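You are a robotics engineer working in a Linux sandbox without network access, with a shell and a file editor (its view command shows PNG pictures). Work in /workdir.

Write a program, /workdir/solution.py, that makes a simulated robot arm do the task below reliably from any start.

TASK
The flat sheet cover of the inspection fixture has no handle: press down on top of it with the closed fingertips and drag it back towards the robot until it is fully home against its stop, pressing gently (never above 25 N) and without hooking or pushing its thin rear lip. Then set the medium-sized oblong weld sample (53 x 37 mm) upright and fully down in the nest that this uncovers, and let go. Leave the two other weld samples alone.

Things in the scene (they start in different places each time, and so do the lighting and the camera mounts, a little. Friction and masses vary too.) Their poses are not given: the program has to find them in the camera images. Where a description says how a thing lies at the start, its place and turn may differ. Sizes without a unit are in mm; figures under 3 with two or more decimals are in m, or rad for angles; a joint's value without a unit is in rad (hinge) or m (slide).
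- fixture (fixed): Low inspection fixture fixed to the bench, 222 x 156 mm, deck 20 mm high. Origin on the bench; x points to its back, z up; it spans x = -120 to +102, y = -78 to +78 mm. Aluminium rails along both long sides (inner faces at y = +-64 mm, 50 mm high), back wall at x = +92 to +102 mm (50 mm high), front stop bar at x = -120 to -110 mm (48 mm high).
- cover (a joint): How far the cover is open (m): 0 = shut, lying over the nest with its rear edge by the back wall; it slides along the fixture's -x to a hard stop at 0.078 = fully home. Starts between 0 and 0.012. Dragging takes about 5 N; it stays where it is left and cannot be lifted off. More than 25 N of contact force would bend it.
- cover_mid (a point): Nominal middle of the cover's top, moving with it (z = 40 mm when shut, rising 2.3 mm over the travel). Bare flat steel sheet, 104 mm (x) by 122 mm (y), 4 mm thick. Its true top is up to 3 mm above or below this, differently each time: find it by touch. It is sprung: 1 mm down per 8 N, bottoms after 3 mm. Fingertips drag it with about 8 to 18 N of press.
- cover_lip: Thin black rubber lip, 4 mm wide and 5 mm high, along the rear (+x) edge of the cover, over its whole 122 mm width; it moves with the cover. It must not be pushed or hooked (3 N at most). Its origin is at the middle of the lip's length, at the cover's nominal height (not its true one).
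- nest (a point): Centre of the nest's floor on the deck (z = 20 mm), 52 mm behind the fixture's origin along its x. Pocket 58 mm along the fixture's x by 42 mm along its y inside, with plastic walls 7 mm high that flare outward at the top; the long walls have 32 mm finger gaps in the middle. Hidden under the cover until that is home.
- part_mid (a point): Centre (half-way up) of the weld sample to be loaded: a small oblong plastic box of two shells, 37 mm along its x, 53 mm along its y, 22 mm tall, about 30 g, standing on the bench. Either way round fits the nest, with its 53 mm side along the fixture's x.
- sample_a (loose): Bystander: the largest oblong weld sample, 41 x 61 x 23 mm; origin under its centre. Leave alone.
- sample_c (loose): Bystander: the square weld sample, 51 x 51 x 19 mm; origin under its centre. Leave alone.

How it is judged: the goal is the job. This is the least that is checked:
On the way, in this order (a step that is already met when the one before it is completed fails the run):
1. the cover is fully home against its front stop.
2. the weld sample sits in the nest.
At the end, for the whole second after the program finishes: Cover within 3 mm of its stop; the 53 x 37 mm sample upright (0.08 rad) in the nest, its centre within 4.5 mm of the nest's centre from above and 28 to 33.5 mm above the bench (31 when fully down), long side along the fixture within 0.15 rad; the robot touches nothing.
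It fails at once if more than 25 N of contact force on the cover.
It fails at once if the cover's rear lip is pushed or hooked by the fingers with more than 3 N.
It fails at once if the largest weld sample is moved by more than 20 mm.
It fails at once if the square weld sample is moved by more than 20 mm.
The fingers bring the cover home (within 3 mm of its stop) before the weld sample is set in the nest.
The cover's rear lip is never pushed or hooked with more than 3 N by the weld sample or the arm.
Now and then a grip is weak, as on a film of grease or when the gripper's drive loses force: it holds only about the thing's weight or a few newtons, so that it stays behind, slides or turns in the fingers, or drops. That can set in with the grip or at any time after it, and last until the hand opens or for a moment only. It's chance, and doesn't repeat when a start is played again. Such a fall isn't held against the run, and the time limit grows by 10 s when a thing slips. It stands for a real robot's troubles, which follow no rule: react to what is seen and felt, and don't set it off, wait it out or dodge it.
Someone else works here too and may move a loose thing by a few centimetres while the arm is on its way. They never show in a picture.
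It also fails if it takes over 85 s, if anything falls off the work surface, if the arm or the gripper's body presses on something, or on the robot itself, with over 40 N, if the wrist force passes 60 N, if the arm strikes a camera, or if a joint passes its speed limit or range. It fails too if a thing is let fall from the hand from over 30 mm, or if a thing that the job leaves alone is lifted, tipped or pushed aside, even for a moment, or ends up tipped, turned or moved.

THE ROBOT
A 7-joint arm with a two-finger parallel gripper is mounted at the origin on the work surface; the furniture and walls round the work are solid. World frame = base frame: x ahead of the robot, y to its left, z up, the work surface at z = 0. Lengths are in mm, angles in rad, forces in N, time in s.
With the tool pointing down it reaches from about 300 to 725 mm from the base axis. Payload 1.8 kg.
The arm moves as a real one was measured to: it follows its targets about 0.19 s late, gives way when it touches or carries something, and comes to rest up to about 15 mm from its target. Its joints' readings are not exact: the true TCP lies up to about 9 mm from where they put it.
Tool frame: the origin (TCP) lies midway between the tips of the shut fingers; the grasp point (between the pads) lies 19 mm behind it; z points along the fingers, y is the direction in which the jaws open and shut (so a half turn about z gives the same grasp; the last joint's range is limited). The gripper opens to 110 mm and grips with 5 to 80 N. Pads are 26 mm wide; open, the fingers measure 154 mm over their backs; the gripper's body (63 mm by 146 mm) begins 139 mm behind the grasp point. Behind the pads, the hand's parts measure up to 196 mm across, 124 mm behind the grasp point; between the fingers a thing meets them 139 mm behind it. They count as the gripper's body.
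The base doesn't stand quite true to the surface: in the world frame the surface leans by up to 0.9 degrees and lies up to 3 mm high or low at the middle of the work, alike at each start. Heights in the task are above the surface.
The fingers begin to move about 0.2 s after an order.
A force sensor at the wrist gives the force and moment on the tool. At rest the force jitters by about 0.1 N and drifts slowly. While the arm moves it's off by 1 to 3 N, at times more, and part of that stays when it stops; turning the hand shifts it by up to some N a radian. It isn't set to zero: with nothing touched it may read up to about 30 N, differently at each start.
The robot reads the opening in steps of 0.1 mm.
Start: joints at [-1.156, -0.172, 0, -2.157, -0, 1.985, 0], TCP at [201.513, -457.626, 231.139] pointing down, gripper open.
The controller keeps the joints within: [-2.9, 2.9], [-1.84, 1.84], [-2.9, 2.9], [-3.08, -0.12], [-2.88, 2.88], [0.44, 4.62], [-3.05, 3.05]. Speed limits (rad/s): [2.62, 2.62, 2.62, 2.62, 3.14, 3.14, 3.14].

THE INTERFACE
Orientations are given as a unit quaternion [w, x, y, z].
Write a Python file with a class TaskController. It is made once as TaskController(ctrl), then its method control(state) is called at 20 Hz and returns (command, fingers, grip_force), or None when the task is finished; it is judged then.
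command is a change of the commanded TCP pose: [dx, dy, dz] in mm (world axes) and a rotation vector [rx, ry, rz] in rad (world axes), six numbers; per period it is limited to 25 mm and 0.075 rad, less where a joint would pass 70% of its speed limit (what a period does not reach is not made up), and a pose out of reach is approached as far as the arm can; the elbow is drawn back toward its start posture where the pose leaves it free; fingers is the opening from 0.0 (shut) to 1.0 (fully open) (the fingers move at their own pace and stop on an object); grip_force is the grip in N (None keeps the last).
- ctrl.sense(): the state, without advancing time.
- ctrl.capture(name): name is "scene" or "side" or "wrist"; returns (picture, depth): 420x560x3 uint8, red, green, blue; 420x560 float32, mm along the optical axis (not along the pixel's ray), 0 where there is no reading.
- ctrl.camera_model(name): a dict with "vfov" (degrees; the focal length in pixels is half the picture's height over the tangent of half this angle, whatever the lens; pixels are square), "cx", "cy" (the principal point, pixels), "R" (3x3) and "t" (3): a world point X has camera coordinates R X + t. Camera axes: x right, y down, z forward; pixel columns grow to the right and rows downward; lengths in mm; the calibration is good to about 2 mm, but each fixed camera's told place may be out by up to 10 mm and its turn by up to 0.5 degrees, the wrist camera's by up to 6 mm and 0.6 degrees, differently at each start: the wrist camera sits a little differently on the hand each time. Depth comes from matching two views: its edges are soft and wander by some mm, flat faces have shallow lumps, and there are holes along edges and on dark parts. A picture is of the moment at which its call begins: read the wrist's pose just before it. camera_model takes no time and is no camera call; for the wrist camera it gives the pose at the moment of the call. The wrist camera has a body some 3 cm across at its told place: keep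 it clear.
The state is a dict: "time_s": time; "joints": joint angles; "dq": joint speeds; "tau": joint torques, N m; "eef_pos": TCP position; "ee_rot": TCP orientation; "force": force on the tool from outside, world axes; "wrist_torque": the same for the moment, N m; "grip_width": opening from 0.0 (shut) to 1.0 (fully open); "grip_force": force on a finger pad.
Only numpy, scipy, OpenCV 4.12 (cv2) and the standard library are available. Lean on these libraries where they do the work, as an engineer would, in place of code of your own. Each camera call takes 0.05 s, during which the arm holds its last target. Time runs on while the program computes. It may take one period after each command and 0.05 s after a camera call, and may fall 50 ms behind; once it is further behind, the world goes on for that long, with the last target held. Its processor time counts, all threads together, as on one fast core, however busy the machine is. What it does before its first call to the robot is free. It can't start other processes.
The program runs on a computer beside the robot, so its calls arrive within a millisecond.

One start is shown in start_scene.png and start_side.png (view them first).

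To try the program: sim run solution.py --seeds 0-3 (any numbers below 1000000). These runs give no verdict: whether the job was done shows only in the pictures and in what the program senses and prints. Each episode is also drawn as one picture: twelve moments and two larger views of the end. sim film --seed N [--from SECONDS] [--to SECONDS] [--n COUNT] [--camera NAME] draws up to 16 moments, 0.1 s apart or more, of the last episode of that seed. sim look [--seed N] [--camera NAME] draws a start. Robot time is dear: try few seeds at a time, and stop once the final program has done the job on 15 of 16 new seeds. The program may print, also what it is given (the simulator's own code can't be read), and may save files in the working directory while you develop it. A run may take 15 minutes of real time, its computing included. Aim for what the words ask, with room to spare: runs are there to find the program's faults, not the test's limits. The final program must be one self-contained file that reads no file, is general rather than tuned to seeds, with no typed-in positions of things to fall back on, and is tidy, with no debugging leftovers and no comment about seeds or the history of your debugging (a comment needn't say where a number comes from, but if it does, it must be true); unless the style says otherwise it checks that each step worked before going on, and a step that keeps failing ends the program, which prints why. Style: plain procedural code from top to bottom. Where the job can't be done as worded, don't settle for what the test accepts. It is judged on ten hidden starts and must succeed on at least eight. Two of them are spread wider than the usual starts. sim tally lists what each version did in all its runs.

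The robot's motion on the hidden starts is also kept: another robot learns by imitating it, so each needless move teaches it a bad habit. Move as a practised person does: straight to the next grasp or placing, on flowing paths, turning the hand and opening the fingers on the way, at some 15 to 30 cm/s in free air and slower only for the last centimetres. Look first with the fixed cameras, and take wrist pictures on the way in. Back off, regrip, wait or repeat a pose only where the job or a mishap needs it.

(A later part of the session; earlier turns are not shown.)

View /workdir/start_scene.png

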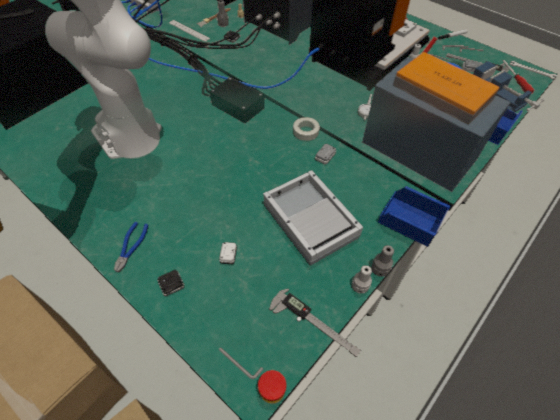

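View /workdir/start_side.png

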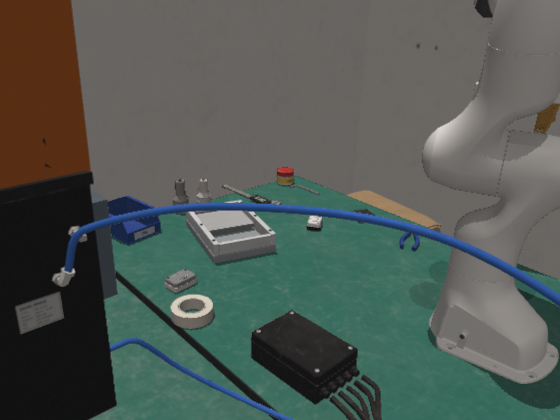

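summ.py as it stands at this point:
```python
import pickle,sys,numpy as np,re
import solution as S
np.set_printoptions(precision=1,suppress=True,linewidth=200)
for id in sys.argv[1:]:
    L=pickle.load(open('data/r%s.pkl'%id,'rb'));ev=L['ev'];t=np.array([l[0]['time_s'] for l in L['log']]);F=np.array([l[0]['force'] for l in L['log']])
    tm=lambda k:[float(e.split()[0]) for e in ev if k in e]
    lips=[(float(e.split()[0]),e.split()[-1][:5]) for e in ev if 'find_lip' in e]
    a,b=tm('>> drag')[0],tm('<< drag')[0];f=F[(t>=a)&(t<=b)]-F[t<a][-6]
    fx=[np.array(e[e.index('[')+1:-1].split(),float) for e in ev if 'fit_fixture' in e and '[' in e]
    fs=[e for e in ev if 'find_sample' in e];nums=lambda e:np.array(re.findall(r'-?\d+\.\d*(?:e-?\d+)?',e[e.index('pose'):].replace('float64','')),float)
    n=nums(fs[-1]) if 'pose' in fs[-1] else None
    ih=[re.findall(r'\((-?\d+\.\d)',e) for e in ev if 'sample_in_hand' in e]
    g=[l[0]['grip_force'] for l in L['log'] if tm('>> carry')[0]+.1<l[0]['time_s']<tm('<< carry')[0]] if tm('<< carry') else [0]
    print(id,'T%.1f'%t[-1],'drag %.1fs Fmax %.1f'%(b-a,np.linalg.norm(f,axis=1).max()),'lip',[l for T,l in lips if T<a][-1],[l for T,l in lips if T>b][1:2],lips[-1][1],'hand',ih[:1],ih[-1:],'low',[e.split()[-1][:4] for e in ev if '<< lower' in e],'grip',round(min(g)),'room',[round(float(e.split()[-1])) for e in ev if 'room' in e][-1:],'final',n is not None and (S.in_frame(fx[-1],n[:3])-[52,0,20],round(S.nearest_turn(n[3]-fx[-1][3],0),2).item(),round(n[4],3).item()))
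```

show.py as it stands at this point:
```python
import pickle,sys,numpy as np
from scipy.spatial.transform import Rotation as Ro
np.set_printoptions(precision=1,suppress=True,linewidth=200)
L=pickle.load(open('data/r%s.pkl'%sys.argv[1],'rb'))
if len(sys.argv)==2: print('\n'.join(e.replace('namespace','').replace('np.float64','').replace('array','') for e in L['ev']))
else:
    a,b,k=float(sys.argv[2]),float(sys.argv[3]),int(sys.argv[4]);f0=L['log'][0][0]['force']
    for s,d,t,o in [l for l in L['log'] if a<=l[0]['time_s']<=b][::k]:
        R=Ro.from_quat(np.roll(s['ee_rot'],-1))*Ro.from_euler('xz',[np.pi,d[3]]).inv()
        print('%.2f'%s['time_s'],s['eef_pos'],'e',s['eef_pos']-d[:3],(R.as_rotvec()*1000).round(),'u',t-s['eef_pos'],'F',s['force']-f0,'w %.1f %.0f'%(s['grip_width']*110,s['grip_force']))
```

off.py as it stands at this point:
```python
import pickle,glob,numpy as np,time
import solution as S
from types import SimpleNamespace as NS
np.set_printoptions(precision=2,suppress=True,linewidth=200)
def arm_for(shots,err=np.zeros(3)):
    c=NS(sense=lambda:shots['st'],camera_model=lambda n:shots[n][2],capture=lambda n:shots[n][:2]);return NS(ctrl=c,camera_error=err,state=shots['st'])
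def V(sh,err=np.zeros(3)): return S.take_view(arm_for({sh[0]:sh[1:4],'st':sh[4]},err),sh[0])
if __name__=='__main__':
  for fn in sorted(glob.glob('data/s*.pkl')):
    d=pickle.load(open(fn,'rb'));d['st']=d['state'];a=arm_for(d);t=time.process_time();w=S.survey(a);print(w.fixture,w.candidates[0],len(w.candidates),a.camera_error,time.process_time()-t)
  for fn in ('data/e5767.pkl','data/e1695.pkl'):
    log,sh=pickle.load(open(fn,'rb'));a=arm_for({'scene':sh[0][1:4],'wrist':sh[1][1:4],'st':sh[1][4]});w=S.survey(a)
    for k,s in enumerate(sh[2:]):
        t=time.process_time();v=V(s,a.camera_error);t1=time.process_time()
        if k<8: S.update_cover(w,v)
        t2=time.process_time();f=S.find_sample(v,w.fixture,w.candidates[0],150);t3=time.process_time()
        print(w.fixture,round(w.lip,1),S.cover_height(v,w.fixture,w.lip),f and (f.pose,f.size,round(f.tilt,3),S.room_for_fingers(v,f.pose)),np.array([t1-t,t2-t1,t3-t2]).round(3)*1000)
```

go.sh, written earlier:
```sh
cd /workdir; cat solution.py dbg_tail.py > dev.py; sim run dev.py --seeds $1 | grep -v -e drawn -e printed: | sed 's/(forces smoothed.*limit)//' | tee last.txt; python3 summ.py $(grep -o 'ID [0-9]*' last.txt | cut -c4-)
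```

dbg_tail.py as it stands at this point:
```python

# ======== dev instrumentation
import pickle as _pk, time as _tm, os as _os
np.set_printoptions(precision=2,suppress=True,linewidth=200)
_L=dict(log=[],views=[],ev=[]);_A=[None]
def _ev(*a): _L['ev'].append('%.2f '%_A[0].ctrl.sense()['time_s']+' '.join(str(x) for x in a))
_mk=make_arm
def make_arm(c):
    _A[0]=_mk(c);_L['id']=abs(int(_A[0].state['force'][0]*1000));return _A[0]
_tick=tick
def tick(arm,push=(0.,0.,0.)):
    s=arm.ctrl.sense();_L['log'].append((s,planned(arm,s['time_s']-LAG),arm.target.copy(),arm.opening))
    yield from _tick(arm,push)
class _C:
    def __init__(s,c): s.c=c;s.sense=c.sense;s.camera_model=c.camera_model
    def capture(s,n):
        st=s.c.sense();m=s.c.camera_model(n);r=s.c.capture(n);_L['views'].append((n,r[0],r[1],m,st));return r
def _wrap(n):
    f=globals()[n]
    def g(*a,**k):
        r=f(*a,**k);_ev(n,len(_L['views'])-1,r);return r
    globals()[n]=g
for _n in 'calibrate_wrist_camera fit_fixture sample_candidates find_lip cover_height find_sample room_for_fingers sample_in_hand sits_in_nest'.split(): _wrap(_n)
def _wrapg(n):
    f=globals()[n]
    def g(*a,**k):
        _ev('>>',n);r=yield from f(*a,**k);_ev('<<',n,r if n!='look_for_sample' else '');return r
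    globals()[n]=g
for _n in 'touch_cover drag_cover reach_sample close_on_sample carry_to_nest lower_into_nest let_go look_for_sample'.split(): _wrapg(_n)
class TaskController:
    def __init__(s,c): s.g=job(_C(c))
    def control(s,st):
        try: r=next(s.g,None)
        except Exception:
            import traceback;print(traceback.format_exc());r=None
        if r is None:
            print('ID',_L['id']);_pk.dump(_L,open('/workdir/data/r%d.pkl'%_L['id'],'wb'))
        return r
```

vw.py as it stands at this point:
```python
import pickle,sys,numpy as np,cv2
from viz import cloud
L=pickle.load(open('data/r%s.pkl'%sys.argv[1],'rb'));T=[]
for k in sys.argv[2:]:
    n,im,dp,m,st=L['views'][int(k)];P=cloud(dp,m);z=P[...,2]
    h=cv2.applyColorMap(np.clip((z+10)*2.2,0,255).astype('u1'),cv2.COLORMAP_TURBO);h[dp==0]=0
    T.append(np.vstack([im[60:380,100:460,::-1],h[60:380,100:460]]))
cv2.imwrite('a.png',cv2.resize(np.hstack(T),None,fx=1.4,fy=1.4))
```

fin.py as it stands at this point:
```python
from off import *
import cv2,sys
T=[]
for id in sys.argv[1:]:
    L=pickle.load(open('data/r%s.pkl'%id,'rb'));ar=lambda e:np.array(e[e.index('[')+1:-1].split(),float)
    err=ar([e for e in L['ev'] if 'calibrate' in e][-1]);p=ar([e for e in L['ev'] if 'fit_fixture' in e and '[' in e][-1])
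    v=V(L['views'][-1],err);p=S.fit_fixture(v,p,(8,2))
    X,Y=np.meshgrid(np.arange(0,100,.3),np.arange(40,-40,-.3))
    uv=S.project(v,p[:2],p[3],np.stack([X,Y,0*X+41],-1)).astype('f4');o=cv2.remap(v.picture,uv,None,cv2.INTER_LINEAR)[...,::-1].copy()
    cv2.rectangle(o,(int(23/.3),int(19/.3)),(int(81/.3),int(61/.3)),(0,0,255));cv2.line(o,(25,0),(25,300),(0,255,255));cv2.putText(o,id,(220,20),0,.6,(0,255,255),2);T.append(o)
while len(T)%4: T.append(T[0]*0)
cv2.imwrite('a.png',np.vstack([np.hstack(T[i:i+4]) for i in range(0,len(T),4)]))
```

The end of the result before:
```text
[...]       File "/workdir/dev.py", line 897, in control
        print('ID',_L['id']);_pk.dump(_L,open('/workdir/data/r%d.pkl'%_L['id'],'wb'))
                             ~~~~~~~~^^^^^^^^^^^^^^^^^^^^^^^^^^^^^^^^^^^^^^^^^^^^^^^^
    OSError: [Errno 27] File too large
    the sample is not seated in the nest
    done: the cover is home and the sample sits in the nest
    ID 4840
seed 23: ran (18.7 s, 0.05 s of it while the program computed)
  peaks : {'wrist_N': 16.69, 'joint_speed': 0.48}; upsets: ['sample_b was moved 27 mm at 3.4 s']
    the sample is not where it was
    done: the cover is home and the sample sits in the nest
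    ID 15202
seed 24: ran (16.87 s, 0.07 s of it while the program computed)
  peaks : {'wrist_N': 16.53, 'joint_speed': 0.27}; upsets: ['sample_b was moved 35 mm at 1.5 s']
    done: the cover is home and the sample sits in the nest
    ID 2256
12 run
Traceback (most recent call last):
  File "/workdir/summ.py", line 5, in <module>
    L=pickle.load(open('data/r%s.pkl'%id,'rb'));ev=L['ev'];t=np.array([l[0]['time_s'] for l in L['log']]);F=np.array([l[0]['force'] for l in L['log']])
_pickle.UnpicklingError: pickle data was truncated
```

```bash
cd /workdir; cp pics/$(ls -t pics | grep '_13.png' | head -1) b.png; python3 - <<'E'
s=open('dbg_tail.py').read()
s=s.replace("_pk.dump(_L,open('/workdir/data/r%d.pkl'%_L['id'],'wb'))","""V=_L['views'];_L['views']=len(V)
            for k,v in enumerate(V): _pk.dump(v,open('/workdir/data/v%d_%d.pkl'%(_L['id'],k),'wb'))
            _pk.dump(_L,open('/workdir/data/r%d.pkl'%_L['id'],'wb'))""")
open('dbg_tail.py','w').write(s)
open('ld.py','w').write('''import pickle
def load(id):
    L=pickle.load(open('data/r%s.pkl'%id,'rb'))
    if isinstance(L['views'],int): L['views']=[pickle.load(open('data/v%s_%d.pkl'%(id,k),'rb')) for k in range(L['views'])]
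    return L
''')
for f in('vw.py','fin.py','scr.py'):
    s=open(f).read().replace("pickle.load(open('data/r%s.pkl'%sys.argv[1],'rb'))","load(sys.argv[1])").replace("pickle.load(open('data/r%s.pkl'%id,'rb'))","load(id)");open(f,'w').write('from ld import load\n'+s)
E
df -h . | tail -1; python3 summ.py 7197 2606 6361 14656 6222 4687 12426 7105 15202 2256; bash go.sh 13; bash go.sh 22;  python3 show.py 2727 | sed -n '/>> reach/,$p' | grep -v -e lip -e cover_h -e room| cut -c1-150;  python3 show.py 4840 | sed -n '/>> carry/,$p' | grep -v -e lip -e cover_h -e room| cut -c1-150
```

View /workdir/b.png

```text
/dev/vda        252G  3.7G   78G   5% /
7197 T15.8 drag 2.2s Fmax 16.6 lip 76.06 ['10.22'] 10.22 hand [['1.4', '6.5']] [['1.0', '6.6']] low ['-0.0'] grip 25 room [270] final (array([ 0.1, -0.9,  1.3]), 0.02, 0.005)
2606 T15.2 drag 2.3s Fmax 17.2 lip 81.36 ['10.84'] 10.84 hand [['0.7', '6.9']] [['0.5', '6.9']] low ['0.05'] grip 25 room [182] final (array([-0.2, -0.3,  0.6]), 0.02, 0.001)
6361 T16.4 drag 2.3s Fmax 17.7 lip 85.89 ['9.777'] 9.777 hand [['1.4', '6.9']] [['1.6', '6.7']] low ['0.39'] grip 25 room [112] final (array([-1.5, -1.5,  1.2]), 0.01, 0.005)
14656 T16.4 drag 2.1s Fmax 16.5 lip 79.74 ['9.6'] 9.6 hand [['2.0', '6.7']] [['1.4', '6.7']] low ['-0.0'] grip 25 room [187] final (array([-0.2, -0.6,  0.9]), 0.03, 0.005)
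6222 T17.1 drag 2.2s Fmax 17.3 lip 80.06 ['11.01'] 11.01 hand [['0.8', '7.5']] [['0.6', '7.5']] low ['0.20'] grip 25 room [146] final (array([-1.9,  0.4,  0.9]), 0.03, 0.001)
4687 T16.9 drag 2.2s Fmax 17.3 lip 82.9 ['10.72'] 10.72 hand [['2.2', '6.0']] [['1.8', '6.1']] low ['0.32'] grip 25 room [110] final (array([-0.2, -0.2,  1.4]), -0.01, 0.004)
12426 T16.5 drag 2.3s Fmax 17.4 lip 87.98 ['10.28'] 10.28 hand [['1.4', '7.1']] [['1.7', '7.2']] low ['0.03'] grip 25 room [54] final (array([-0.1, -0.8,  0.5]), 0.0, 0.004)
7105 T16.4 drag 2.5s Fmax 17.2 lip 85.93 ['11.24'] 11.24 hand [['1.0', '6.2']] [['0.9', '6.3']] low ['-0.0'] grip 25 room [283] final (array([-1.5,  0.7,  1. ]), -0.0, 0.002)
15202 T17.2 drag 2.2s Fmax 17.4 lip 79.32 ['10.47'] 10.47 hand [['1.2', '6.1']] [['1.5', '6.2']] low ['0.14'] grip 25 room [223] final (array([-1.8, -0.4,  0.8]), 0.02, 0.007)
2256 T15.4 drag 2.2s Fmax 18.1 lip 83.82 ['9.875'] 9.875 hand [['0.0', '6.1']] [['-0.0', '6.2']] low ['0.59'] grip 25 room [110] final (array([-1.7, -1.1,  1.5]), 0.01, 0.002)
seed 13: ran (25.32 s, 0.07 s of it while the program computed)
  peaks : {'wrist_N': 15.96, 'joint_speed': 0.52}; upsets: ['sample_b was moved 32 mm at 1.7 s']
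    the sample stands 3.0 mm too high: lifting it to line it up again
    the sample stands 6.2 mm too high: lifting it to line it up again
    the sample is not seated in the nest
    stopped: the sample is not to be seen standing upright
    ID 2727
1 run
2727 T23.9 drag 2.1s Fmax 17.2 lip 78.19 ['10.33'] 10.14 hand [['6.2', '11.2']] [['6.5', '11.2']] low ['3.03', '6.15', '5.03'] grip 25 room [110] final False
seed 22: ran (24.52 s, 0.07 s of it while the program computed)
  peaks : {'wrist_N': 15.88, 'joint_speed': 0.29}
    the sample is not seated in the nest
    done: the cover is home and the sample sits in the nest
    ID 4840
1 run
4840 T23.1 drag 2.2s Fmax 15.9 lip 83.88 ['11.15'] 11.60 hand [['1.1', '7.9']] [['0.4', '8.4']] low ['1.47', '0.01'] grip 25 room [102] final (array([ 1.8, -0.2,  1.1]), -0.01, 0.004)
6.95 >> reach_sample
8.10 find_sample 8 None
8.35 find_sample 9 (pose=([ 644.32, -190.91,    9.15,    1.98]), tilt=(0.014578138216842835), mismatch=(5.258327836104041), size=([48.72, 40.06]))
9.85 find_sample 10 None
10.10 find_sample 11 None
10.35 find_sample 12 None
10.60 find_sample 13 None
10.85 find_sample 14 None
11.10 find_sample 15 None
11.35 find_sample 16 None
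11.60 find_sample 17 None
11.85 find_sample 18 None
12.45 << reach_sample (([ 644.32, -190.91,    9.15,   -1.16]), True)
12.45 >> close_on_sample
12.80 << close_on_sample True
12.80 >> carry_to_nest
13.70 sample_in_hand 19 (offset=(6.290180362138697), hang=(11.247304983586389))
13.95 sample_in_hand 20 (offset=(6.22990054326102), hang=(11.272417396003185))
14.20 sample_in_hand 21 (offset=(6.0346007305250735), hang=(11.275443148013244))
14.45 sample_in_hand 22 (offset=(6.167341889328857), hang=(11.211610259101503))
14.70 sample_in_hand 23 (offset=(6.5397282595746065), hang=(11.267094138777283))
14.70 fit_fixture 23 [516.55 115.78   4.34  -0.13]
14.85 << carry_to_nest (offset=(6.5397282595746065), hang=(11.267094138777283))
14.85 >> lower_into_nest
14.90 fit_fixture 24 [517.   116.18   5.04  -0.13]
15.10 fit_fixture 25 [517.31 116.47   5.43  -0.13]
15.30 fit_fixture 26 [517.27 116.62   5.46  -0.13]
15.50 fit_fixture 27 [517.12 117.08   5.38  -0.13]
15.70 fit_fixture 28 [516.93 117.34   5.5   -0.13]
15.90 fit_fixture 29 [516.69 117.72   5.56  -0.13]
16.10 fit_fixture 30 [516.6  117.96   5.56  -0.13]
16.30 fit_fixture 31 [516.62 117.95   5.59  -0.13]
16.50 fit_fixture 32 [516.76 118.1    5.58  -0.13]
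16.70 fit_fixture 33 [516.61 118.32   5.52  -0.13]
16.95 << lower_into_nest 3.0361847567570734
17.45 >> lower_into_nest
17.70 fit_fixture 34 [516.52 118.12   5.55  -0.13]
17.90 fit_fixture 35 [516.5  117.91   5.49  -0.13]
18.10 fit_fixture 36 [516.59 117.98   5.53  -0.13]
18.30 fit_fixture 37 [516.79 117.78   5.56  -0.13]
18.50 fit_fixture 38 [516.71 118.1    5.52  -0.13]
18.70 fit_fixture 39 [516.62 118.19   5.54  -0.13]
18.90 fit_fixture 40 [516.62 118.27   5.57  -0.13]
19.30 << lower_into_nest 6.150983599745672
19.80 >> lower_into_nest
19.95 fit_fixture 41 [516.33 118.18   5.52  -0.13]
20.15 fit_fixture 42 [516.63 118.24   5.52  -0.13]
20.35 fit_fixture 43 [516.68 118.07   5.54  -0.13]
20.55 fit_fixture 44 [516.71 118.04   5.57  -0.13]
20.75 fit_fixture 45 [516.48 117.93   5.56  -0.12]
20.95 << lower_into_nest 5.035418409477522
20.95 >> let_go
22.00 << let_go None
22.05 fit_fixture 46 [517.2  116.56   5.36  -0.13]
22.05 find_sample 46 None
22.05 >> look_for_sample
22.75 fit_fixture 47 [517.58 115.81   5.42  -0.13]
22.75 find_sample 47 None
23.95 fit_fixture 48 [519.71 111.85   5.3   -0.14]
23.95 find_sample 48 None
23.95 << look_for_sample 
10.30 >> carry_to_nest
11.20 sample_in_hand 14 (offset=(1.165271367178074), hang=(7.927082754814784))
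11.45 sample_in_hand 15 (offset=(1.2448630272288255), hang=(7.993003354488588))
11.70 sample_in_hand 16 (offset=(0.9961269141290502), hang=(7.980505675209))
11.95 sample_in_hand 17 (offset=(1.041746101331514), hang=(7.876955398789759))
11.95 fit_fixture 17 [637.77  58.77   5.33   0.1 ]
12.10 << carry_to_nest (offset=(1.041746101331514), hang=(7.876955398789759))
12.10 >> lower_into_nest
12.15 fit_fixture 18 [636.86  58.33   5.68   0.09]
12.35 fit_fixture 19 [636.91  58.39   5.74   0.09]
12.55 fit_fixture 20 [636.76  58.53   5.53   0.09]
12.75 fit_fixture 21 [636.31  58.47   5.46   0.09]
12.95 fit_fixture 22 [636.33  58.79   5.48   0.09]
13.15 fit_fixture 23 [636.14  59.3    5.5    0.09]
13.35 fit_fixture 24 [636.1   59.13   5.42   0.1 ]
13.55 fit_fixture 25 [636.08  59.32   5.42   0.1 ]
13.75 fit_fixture 26 [636.03  59.53   5.45   0.1 ]
13.95 fit_fixture 27 [636.    59.4    5.46   0.09]
14.15 fit_fixture 28 [636.08  60.06   5.47   0.1 ]
14.35 fit_fixture 29 [635.94  59.64   5.43   0.09]
15.10 << lower_into_nest 1.4702145433633689
15.10 >> let_go
16.20 << let_go None
16.25 fit_fixture 30 [636.66  58.29   5.53   0.09]
16.25 find_sample 30 (pose=([684.96,  63.01,  28.12,   0.11]), tilt=(0.04091170806925888), mismatch=(1.0321039806749175), size=([52.95, 35.97]))
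16.25 sits_in_nest 30 False
16.25 >> look_for_sample
16.90 fit_fixture 31 [636.6   57.82   5.61   0.09]
16.90 find_sample 31 (pose=([685.92,  62.78,  28.22,   0.11]), tilt=(0.035800255500696765), mismatch=(0.7714196124704722), size=([53.68, 36.63]))
16.90 << look_for_sample 
16.90 sits_in_nest 31 False
16.90 >> reach_sample
16.95 find_sample 32 (pose=([685.48,  61.98,  28.3 ,   0.09]), tilt=(0.04176006057604193), mismatch=(1.4754947939910215), size=([53.4 , 35.58]))
17.15 find_sample 33 (pose=([685.42,  62.16,  28.3 ,   0.08]), tilt=(0.037491883367654244), mismatch=(1.5698884194623604), size=([53.37, 35.47]))
17.40 find_sample 34 (pose=([685.66,  62.33,  28.27,   0.09]), tilt=(0.04168551001342453), mismatch=(1.2861706143691454), size=([53.12, 35.72]))
17.65 find_sample 35 (pose=([685.12,  62.93,  28.18,   0.1 ]), tilt=(0.039912572805877455), mismatch=(2.6563219891994962), size=([52.38, 34.42]))
17.90 find_sample 36 (pose=([684.48,  63.41,  28.21,   0.1 ]), tilt=(0.04040160567270473), mismatch=(2.8483276715875245), size=([54.73, 34.74]))
18.15 find_sample 37 (pose=([684.44,  63.65,  27.98,   0.11]), tilt=(0.03785206065792872), mismatch=(1.7844254175449699), size=([53.04, 35.22]))
18.60 << reach_sample (([684.44,  63.65,  27.98,   0.11]), True)
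18.60 >> close_on_sample
19.00 << close_on_sample True
19.00 >> carry_to_nest
19.80 sample_in_hand 38 (offset=(0.40387163943838666), hang=(8.497406314701726))
19.80 fit_fixture 38 [636.14  59.72   5.54   0.09]
19.85 << carry_to_nest (offset=(0.40387163943838666), hang=(8.497406314701726))
19.85 >> lower_into_nest
20.00 fit_fixture 39 [636.34  58.42   5.48   0.09]
20.20 fit_fixture 40 [636.45  58.47   5.63   0.09]
20.40 fit_fixture 41 [636.33  58.51   5.59   0.09]
20.60 fit_fixture 42 [636.15  58.69   5.5    0.09]
20.80 fit_fixture 43 [635.99  59.4    5.5    0.09]
21.00 fit_fixture 44 [635.97  59.35   5.46   0.1 ]
21.20 fit_fixture 45 [635.77  59.57   5.46   0.1 ]
21.40 fit_fixture 46 [635.91  59.43   5.42   0.1 ]
21.60 fit_fixture 47 [635.78  59.46   5.39   0.1 ]
22.00 << lower_into_nest 0.014644884018359505
22.00 >> let_go
23.10 << let_go None
23.15 fit_fixture 48 [636.12  58.42   5.42   0.09]
23.15 find_sample 48 (pose=([689.77,  63.06,  26.56,   0.08]), tilt=(0.0038392262048384303), mismatch=(1.646622028637309), size=([53.94, 35.65]))
23.15 sits_in_nest 48 True
```

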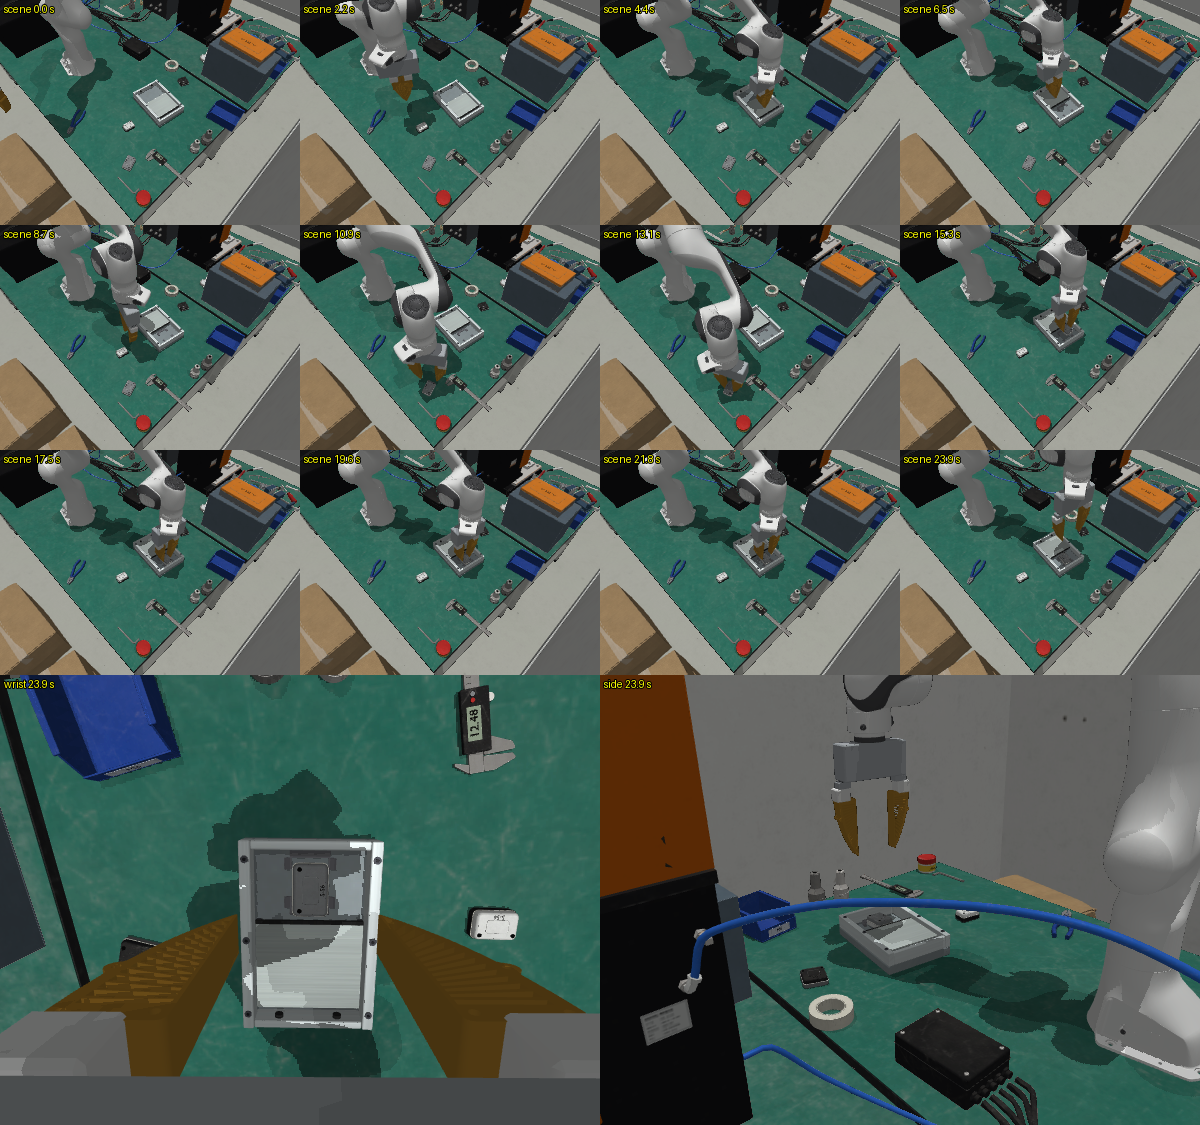

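```bash
cd /workdir; python3 show.py 4840 12 15.3 2; python3 show.py 2727 12.7 13 2; cat > stat.py <<'E'
from off import *
from ld import load
import cv2,sys,re,os
rows=[]
for fn in glob.glob('data/r*.pkl'):
    id=fn[6:-4]
    try: L=load(id)
    except Exception: continue
    ar=lambda e:np.array(e[e.index('[')+1:-1].split(),float)
    err=ar([e for e in L['ev'] if 'calibrate' in e][-1]);p=ar([e for e in L['ev'] if 'fit_fixture' in e and '[' in e][2])
    sv=V(L['views'][0]);C=S.sample_candidates(sv,S.find_fixture(sv))[:4]
    br=[np.median(sv.picture[(np.hypot(*(sv.points[...,:2]-c[:2]).T).T<15)&(sv.height>10)]) for c in C];o=np.argsort(br)
    print(id,np.round(br),end='; ')
    tc=float([e for e in L['ev'] if '>> close' in e][0].split()[0])
    for sh in L['views'][2:]:
        if sh[4]['time_s']>tc: break
        v=V(sh,err);above=v.height-S.support_height(v,p,9.5);cam=-v.shift@v.turn
        for blob in S.blobs(v.valid&(above>9)&(v.height<80),300):
            ok=v.valid[blob];pts=v.points[blob][ok].astype(float);h=v.height[blob][ok]
            face=S.fit_plane(pts[h>=np.percentile(h,35)][::3]);up=abs(pts[:,2]-S.plane_z(face,pts))<9
            if up.sum()<200: continue
            c,size,yaw=S.bounding_rectangle(pts[up]);d=[np.linalg.norm(c-k[:2]) for k in C];k=int(np.argmin(d))
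            if d[k]>50 or br[k]<40: continue
            rows.append((br[k]>160 if k else 2,br[k],np.linalg.norm(c-cam[:2])/(cam[2]-25),*size,v.cut_off[blob][ok][up].sum(),np.median(h[up]),k,up.sum()/len(ok)))
R=np.array(rows);np.save('rows.npy',R);print()
for name,m in(('target',R[:,7]==0),('large',(R[:,7]>0)&(R[:,1]>105)),('square/other',(R[:,7]>0)&(R[:,1]<=105))):
    for a,b in((0,.3),(.3,.45),(.45,.6),(.6,2)):
        q=R[m&(R[:,2]>=a)&(R[:,2]<b)&(R[:,5]<=8)]
        if len(q): print(name,a,b,len(q),'L',np.percentile(q[:,3],[0,5,50,95,100]),'W',np.percentile(q[:,4],[0,5,50,95,100]),'h',np.percentile(q[:,6],[0,50,100]))
q=R[(R[:,7]>0)&(R[:,5]<=8)&(np.hypot(R[:,3]-53,R[:,4]-37)<7)];print(q)
E
mv stat.py sizes.py; python3 sizes.py; python3 vw.py 2727 8 9 14
```

```text
12.00 [665.8  43.8  85.9] e [-7.7 -1.8  2.2] [  7. -14.  -6.] u [19.7 18.1 -4.1] F [ 1.1  0.2 -0.4] w 34.9 25
12.15 [678.7  63.8  85.3] e [-5.4  1.   1.6] [  8. -15. -17.] u [ 8.8 -3.  -3.9] F [ 2.   0.8 -0.3] w 34.9 25
12.25 [683.7  68.4  83.3] e [-3.   1.6 -0.5] [  6. -12. -10.] u [ 4.4 -9.7 -2. ] F [ 0.9  0.8 -0.8] w 34.9 25
12.40 [687.6  66.2  80.6] e [-0.   0.4 -3. ] [ 5. -8. -3.] u [ 0.2 -8.9 -1.7] F [ 0.7 -0.2 -0.3] w 34.9 25
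12.55 [689.1  61.8  78.8] e [ 1.4 -1.8 -2. ] [ 3. -7. -2.] u [-1.6 -2.9 -4.4] F [ 0.5 -0.5  0. ] w 34.9 25
12.65 [688.5  60.9  76.5] e [ 0.9 -2.2  0. ] [ 2. -4.  0.] u [ -1.4  -1.  -12.2] F [ 0.8 -0.5  0.3] w 34.9 25
12.80 [685.8  61.3  69.6] e [-1.8 -1.9  1.3] [-0.  6.  1.] u [  3.1  -0.7 -14.6] F [ 0.7 -0.4 -0.2] w 34.9 25
12.95 [683.5  62.1  60.5] e [-4.  -1.1  0.4] [-3. 16.  4.] u [ 7.9 -1.4 -8.5] F [ 0.3 -0.3 -0.4] w 34.9 25
13.05 [684.9  62.3  55.4] e [-2.6 -1.   0.8] [-4. 13.  5.] u [ 5.2 -0.1 -8.4] F [ 0.3 -0.3 -0.8] w 34.9 25
13.20 [686.3  62.1  49.9] e [-0.7 -1.1  2.1] [-5. 11.  4.] u [ 3.6  1.4 -7. ] F [ 0.6 -0.3 -0.6] w 34.9 25
13.35 [687.4  62.7  46.3] e [ 1.  -1.1  1.2] [-6.  9.  5.] u [ 3.2  1.9 -3.3] F [ 0.4 -0.1 -0.5] w 34.9 25
13.45 [688.6  63.4  45.2] e [ 2.3 -0.8  0.2] [-7.  6.  6.] u [-1.   2.2 -1.2] F [ 0.3 -0.4 -0.5] w 34.9 25
13.60 [688.7  63.8  44.8] e [ 2.3 -0.8 -0.2] [-8.  5.  8.] u [-1.6  2.5 -1. ] F [ 0.6 -0.3 -0.4] w 34.9 25
13.75 [689.2  64.   44.1] e [ 2.7 -0.4 -0.9] [-8.  2.  6.] u [-3.1  2.7 -0.1] F [ 0.6 -0.  -0.2] w 34.9 25
13.85 [689.2  64.3  43.2] e [ 2.6 -0.1 -1.8] [-6.  1.  3.] u [-5.   2.2  2.1] F [ 0.5  0.1 -0.5] w 34.9 25
14.00 [688.4  64.5  42.2] e [ 1.8  0.  -2.8] [-5.  2.  2.] u [-4.9  2.2  3.6] F [ 0.4 -0.3 -0.3] w 34.9 25
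14.15 [688.4  64.8  42.1] e [ 1.8  0.2 -2.9] [-4.  1. -0.] u [-6.1  1.9  3.3] F [ 0.6 -0.  -0.3] w 34.9 25
14.25 [687.8  64.8  42. ] e [ 1.2  0.2 -2.8] [-3.  0. -1.] u [-6.4  2.1  2.2] F [ 0.4 -0.1 -0.2] w 34.9 25
14.40 [686.5  64.8  41.4] e [-0.1  0.4 -1. ] [-3.  1. -2.] u [-4.5  1.4 -0.9] F [ 0.4 -0.6 -0.2] w 34.9 25
14.50 [686.2  64.8  40.3] e [-0.4  0.1 -0.1] [-2.  0. -3.] u [-4.1  1.6 -2.2] F [ 0.7 -0.1 -0.2] w 34.9 25
14.60 [685.6  64.5  38.6] e [-1.1 -0.6  0.2] [-2. -0. -4.] u [-3.1  2.7 -2.2] F [ 0.9 -0.2 -0.2] w 34.9 25
14.70 [684.6  64.3  37. ] e [-2.  -0.7  0.6] [-2.  1. -3.] u [-0.6  3.1 -2.9] F [ 0.4 -0.4  0.8] w 34.9 25
14.80 [684.7  64.3  36.9] e [-1.8 -0.4  2.5] [-2.  0. -2.] u [-0.4  2.8 -6.4] F [ 0.1 -0.5  2.2] w 34.9 25
14.90 [684.9  64.4  36.8] e [-1.6 -0.3  4.4] [-2. -1. -2.] u [  0.    2.9 -10.3] F [ 0.2 -0.5  2.6] w 34.9 25
15.00 [685.1  64.4  36.3] e [-1.5 -0.2  5.9] [-1. -2. -2.] u [  0.8   3.2 -13.7] F [ 0.3 -0.2  3.5] w 34.9 25
15.10 [685.3  64.5  35.6] e [0. 0. 0.] [-1. -2. -1.] u [  1.1   3.2 -16.8] F [-0.  -0.2  5.1] w 34.9 25
15.20 [685.5  64.5  35.1] e [ 0.2  0.1 -0.6] [-1. -3. -1.] u [  0.9   3.1 -10.3] F [-0.7 -0.6  7.9] w 34.9 25
15.30 [685.6  64.5  35.1] e [ 0.2  0.1 -0.5] [-1. -3. -1.] u [ 0.8  3.1 -6.6] F [-0.8 -0.7  7.2] w 34.9 25
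12.70 [ 645.1 -191.5   15.4] e [ 0.8 -0.6 -0.7] [ 4.  3. -1.] u [-1.4 -1.8 -0.3] F [0.7 0.1 0.3] w 52.9 0
12.80 [ 645.3 -191.4   15.3] e [ 1.  -0.5 -0.9] [ 3.  3. -1.] u [-1.9 -1.8  0.2] F [0.  0.2 2.3] w 38.7 25
12.90 [ 645.5 -191.5   15.3] e [ 1.2 -0.6 -0.8] [ 2.  3. -1.] u [-2.8 -1.2  3.9] F [0.4 0.2 1.2] w 38.7 25
13.00 [ 645.8 -191.5   15.5] e [ 1.4 -0.6 -0.7] [ 1.  2. -1.] u [-4.1 -0.8  9.7] F [ 0.7  0.2 -0. ] w 38.7 25
6222 [203. 149.  63. 125.]; 5259 [194. 137.  49.]; 15202 [203. 125.  59.]; 8719 [185. 126.  42.]; 205 [207. 150.  61.]; 2256 [193. 147.  52.]; 2604 [209. 153.  54.]; 1695 [198. 140.  49.]; 7197 [201.  59. 138.]; 3116 [206.  58. 148.]; 430 [204. 140.  50.]; 5829 [217. 153.  54.]; 4840 [197. 142.  61.]; 4687 [190.  44. 130.]; 14656 [201. 144.  52. 117.]; 2606 [197.  51. 144.]; 2727 [195. 135.  48.]; 7105 [214. 151.  54.]; 5767 [206. 140.  60. 115.]; 12426 [205.  85.  54.]; 5884 [206. 149.  56.]; 13044 [199. 146.  58.]; 4469 [197. 135.  45.]; 3708 [200. 141.  64.]; 6361 [203. 144.  50. 120.]; 
target 0 0.3 121 L [50.54 51.99 53.12 54.51 55.13] W [34.79 35.26 36.19 37.27 38.18] h [21.87 22.02 22.22]
target 0.3 0.45 42 L [51.44 51.78 53.55 55.32 55.78] W [34.96 35.33 36.49 38.92 40.45] h [21.82 21.98 22.25]
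target 0.45 0.6 14 L [51.95 52.09 53.88 56.66 57.24] W [36.23 36.7  38.08 40.25 40.61] h [21.77 21.93 22.06]
target 0.6 2 28 L [51.18 52.25 56.55 58.75 59.7 ] W [35.79 36.18 38.   41.75 42.09] h [21.65 21.87 22.08]
large 0 0.3 21 L [59.68 60.11 61.92 66.7  67.12] W [30.95 31.01 39.48 41.15 41.21] h [12.95 22.01 22.18]
large 0.3 0.45 9 L [59.25 59.32 60.54 66.73 66.98] W [31.87 31.96 41.24 43.48 43.6 ] h [12.95 21.95 22.22]
large 0.45 0.6 14 L [59.96 60.37 61.29 65.6  66.57] W [32.51 37.44 42.58 44.54 44.68] h [12.97 22.02 22.16]
large 0.6 2 30 L [63.01 63.36 64.67 67.54 68.85] W [34.12 37.24 41.66 44.61 45.66] h [12.93 21.92 22.09]
square/other 0 0.3 13 L [50.94 50.96 52.16 52.48 52.52] W [50.17 50.18 50.84 51.73 52.25] h [17.92 18.05 18.19]
square/other 0.3 0.45 10 L [51.01 51.24 52.29 53.59 53.99] W [48.71 49.34 51.29 52.28 52.31] h [17.94 18.09 18.15]
square/other 0.45 0.6 21 L [52.56 53.11 53.63 55.61 55.64] W [50.43 50.86 51.65 53.08 53.09] h [17.88 18.02 18.15]
square/other 0.6 2 38 L [54.39 54.47 55.94 59.03 59.83] W [50.15 50.69 52.08 54.62 54.75] h [17.65 17.94 18.14]
[]
```

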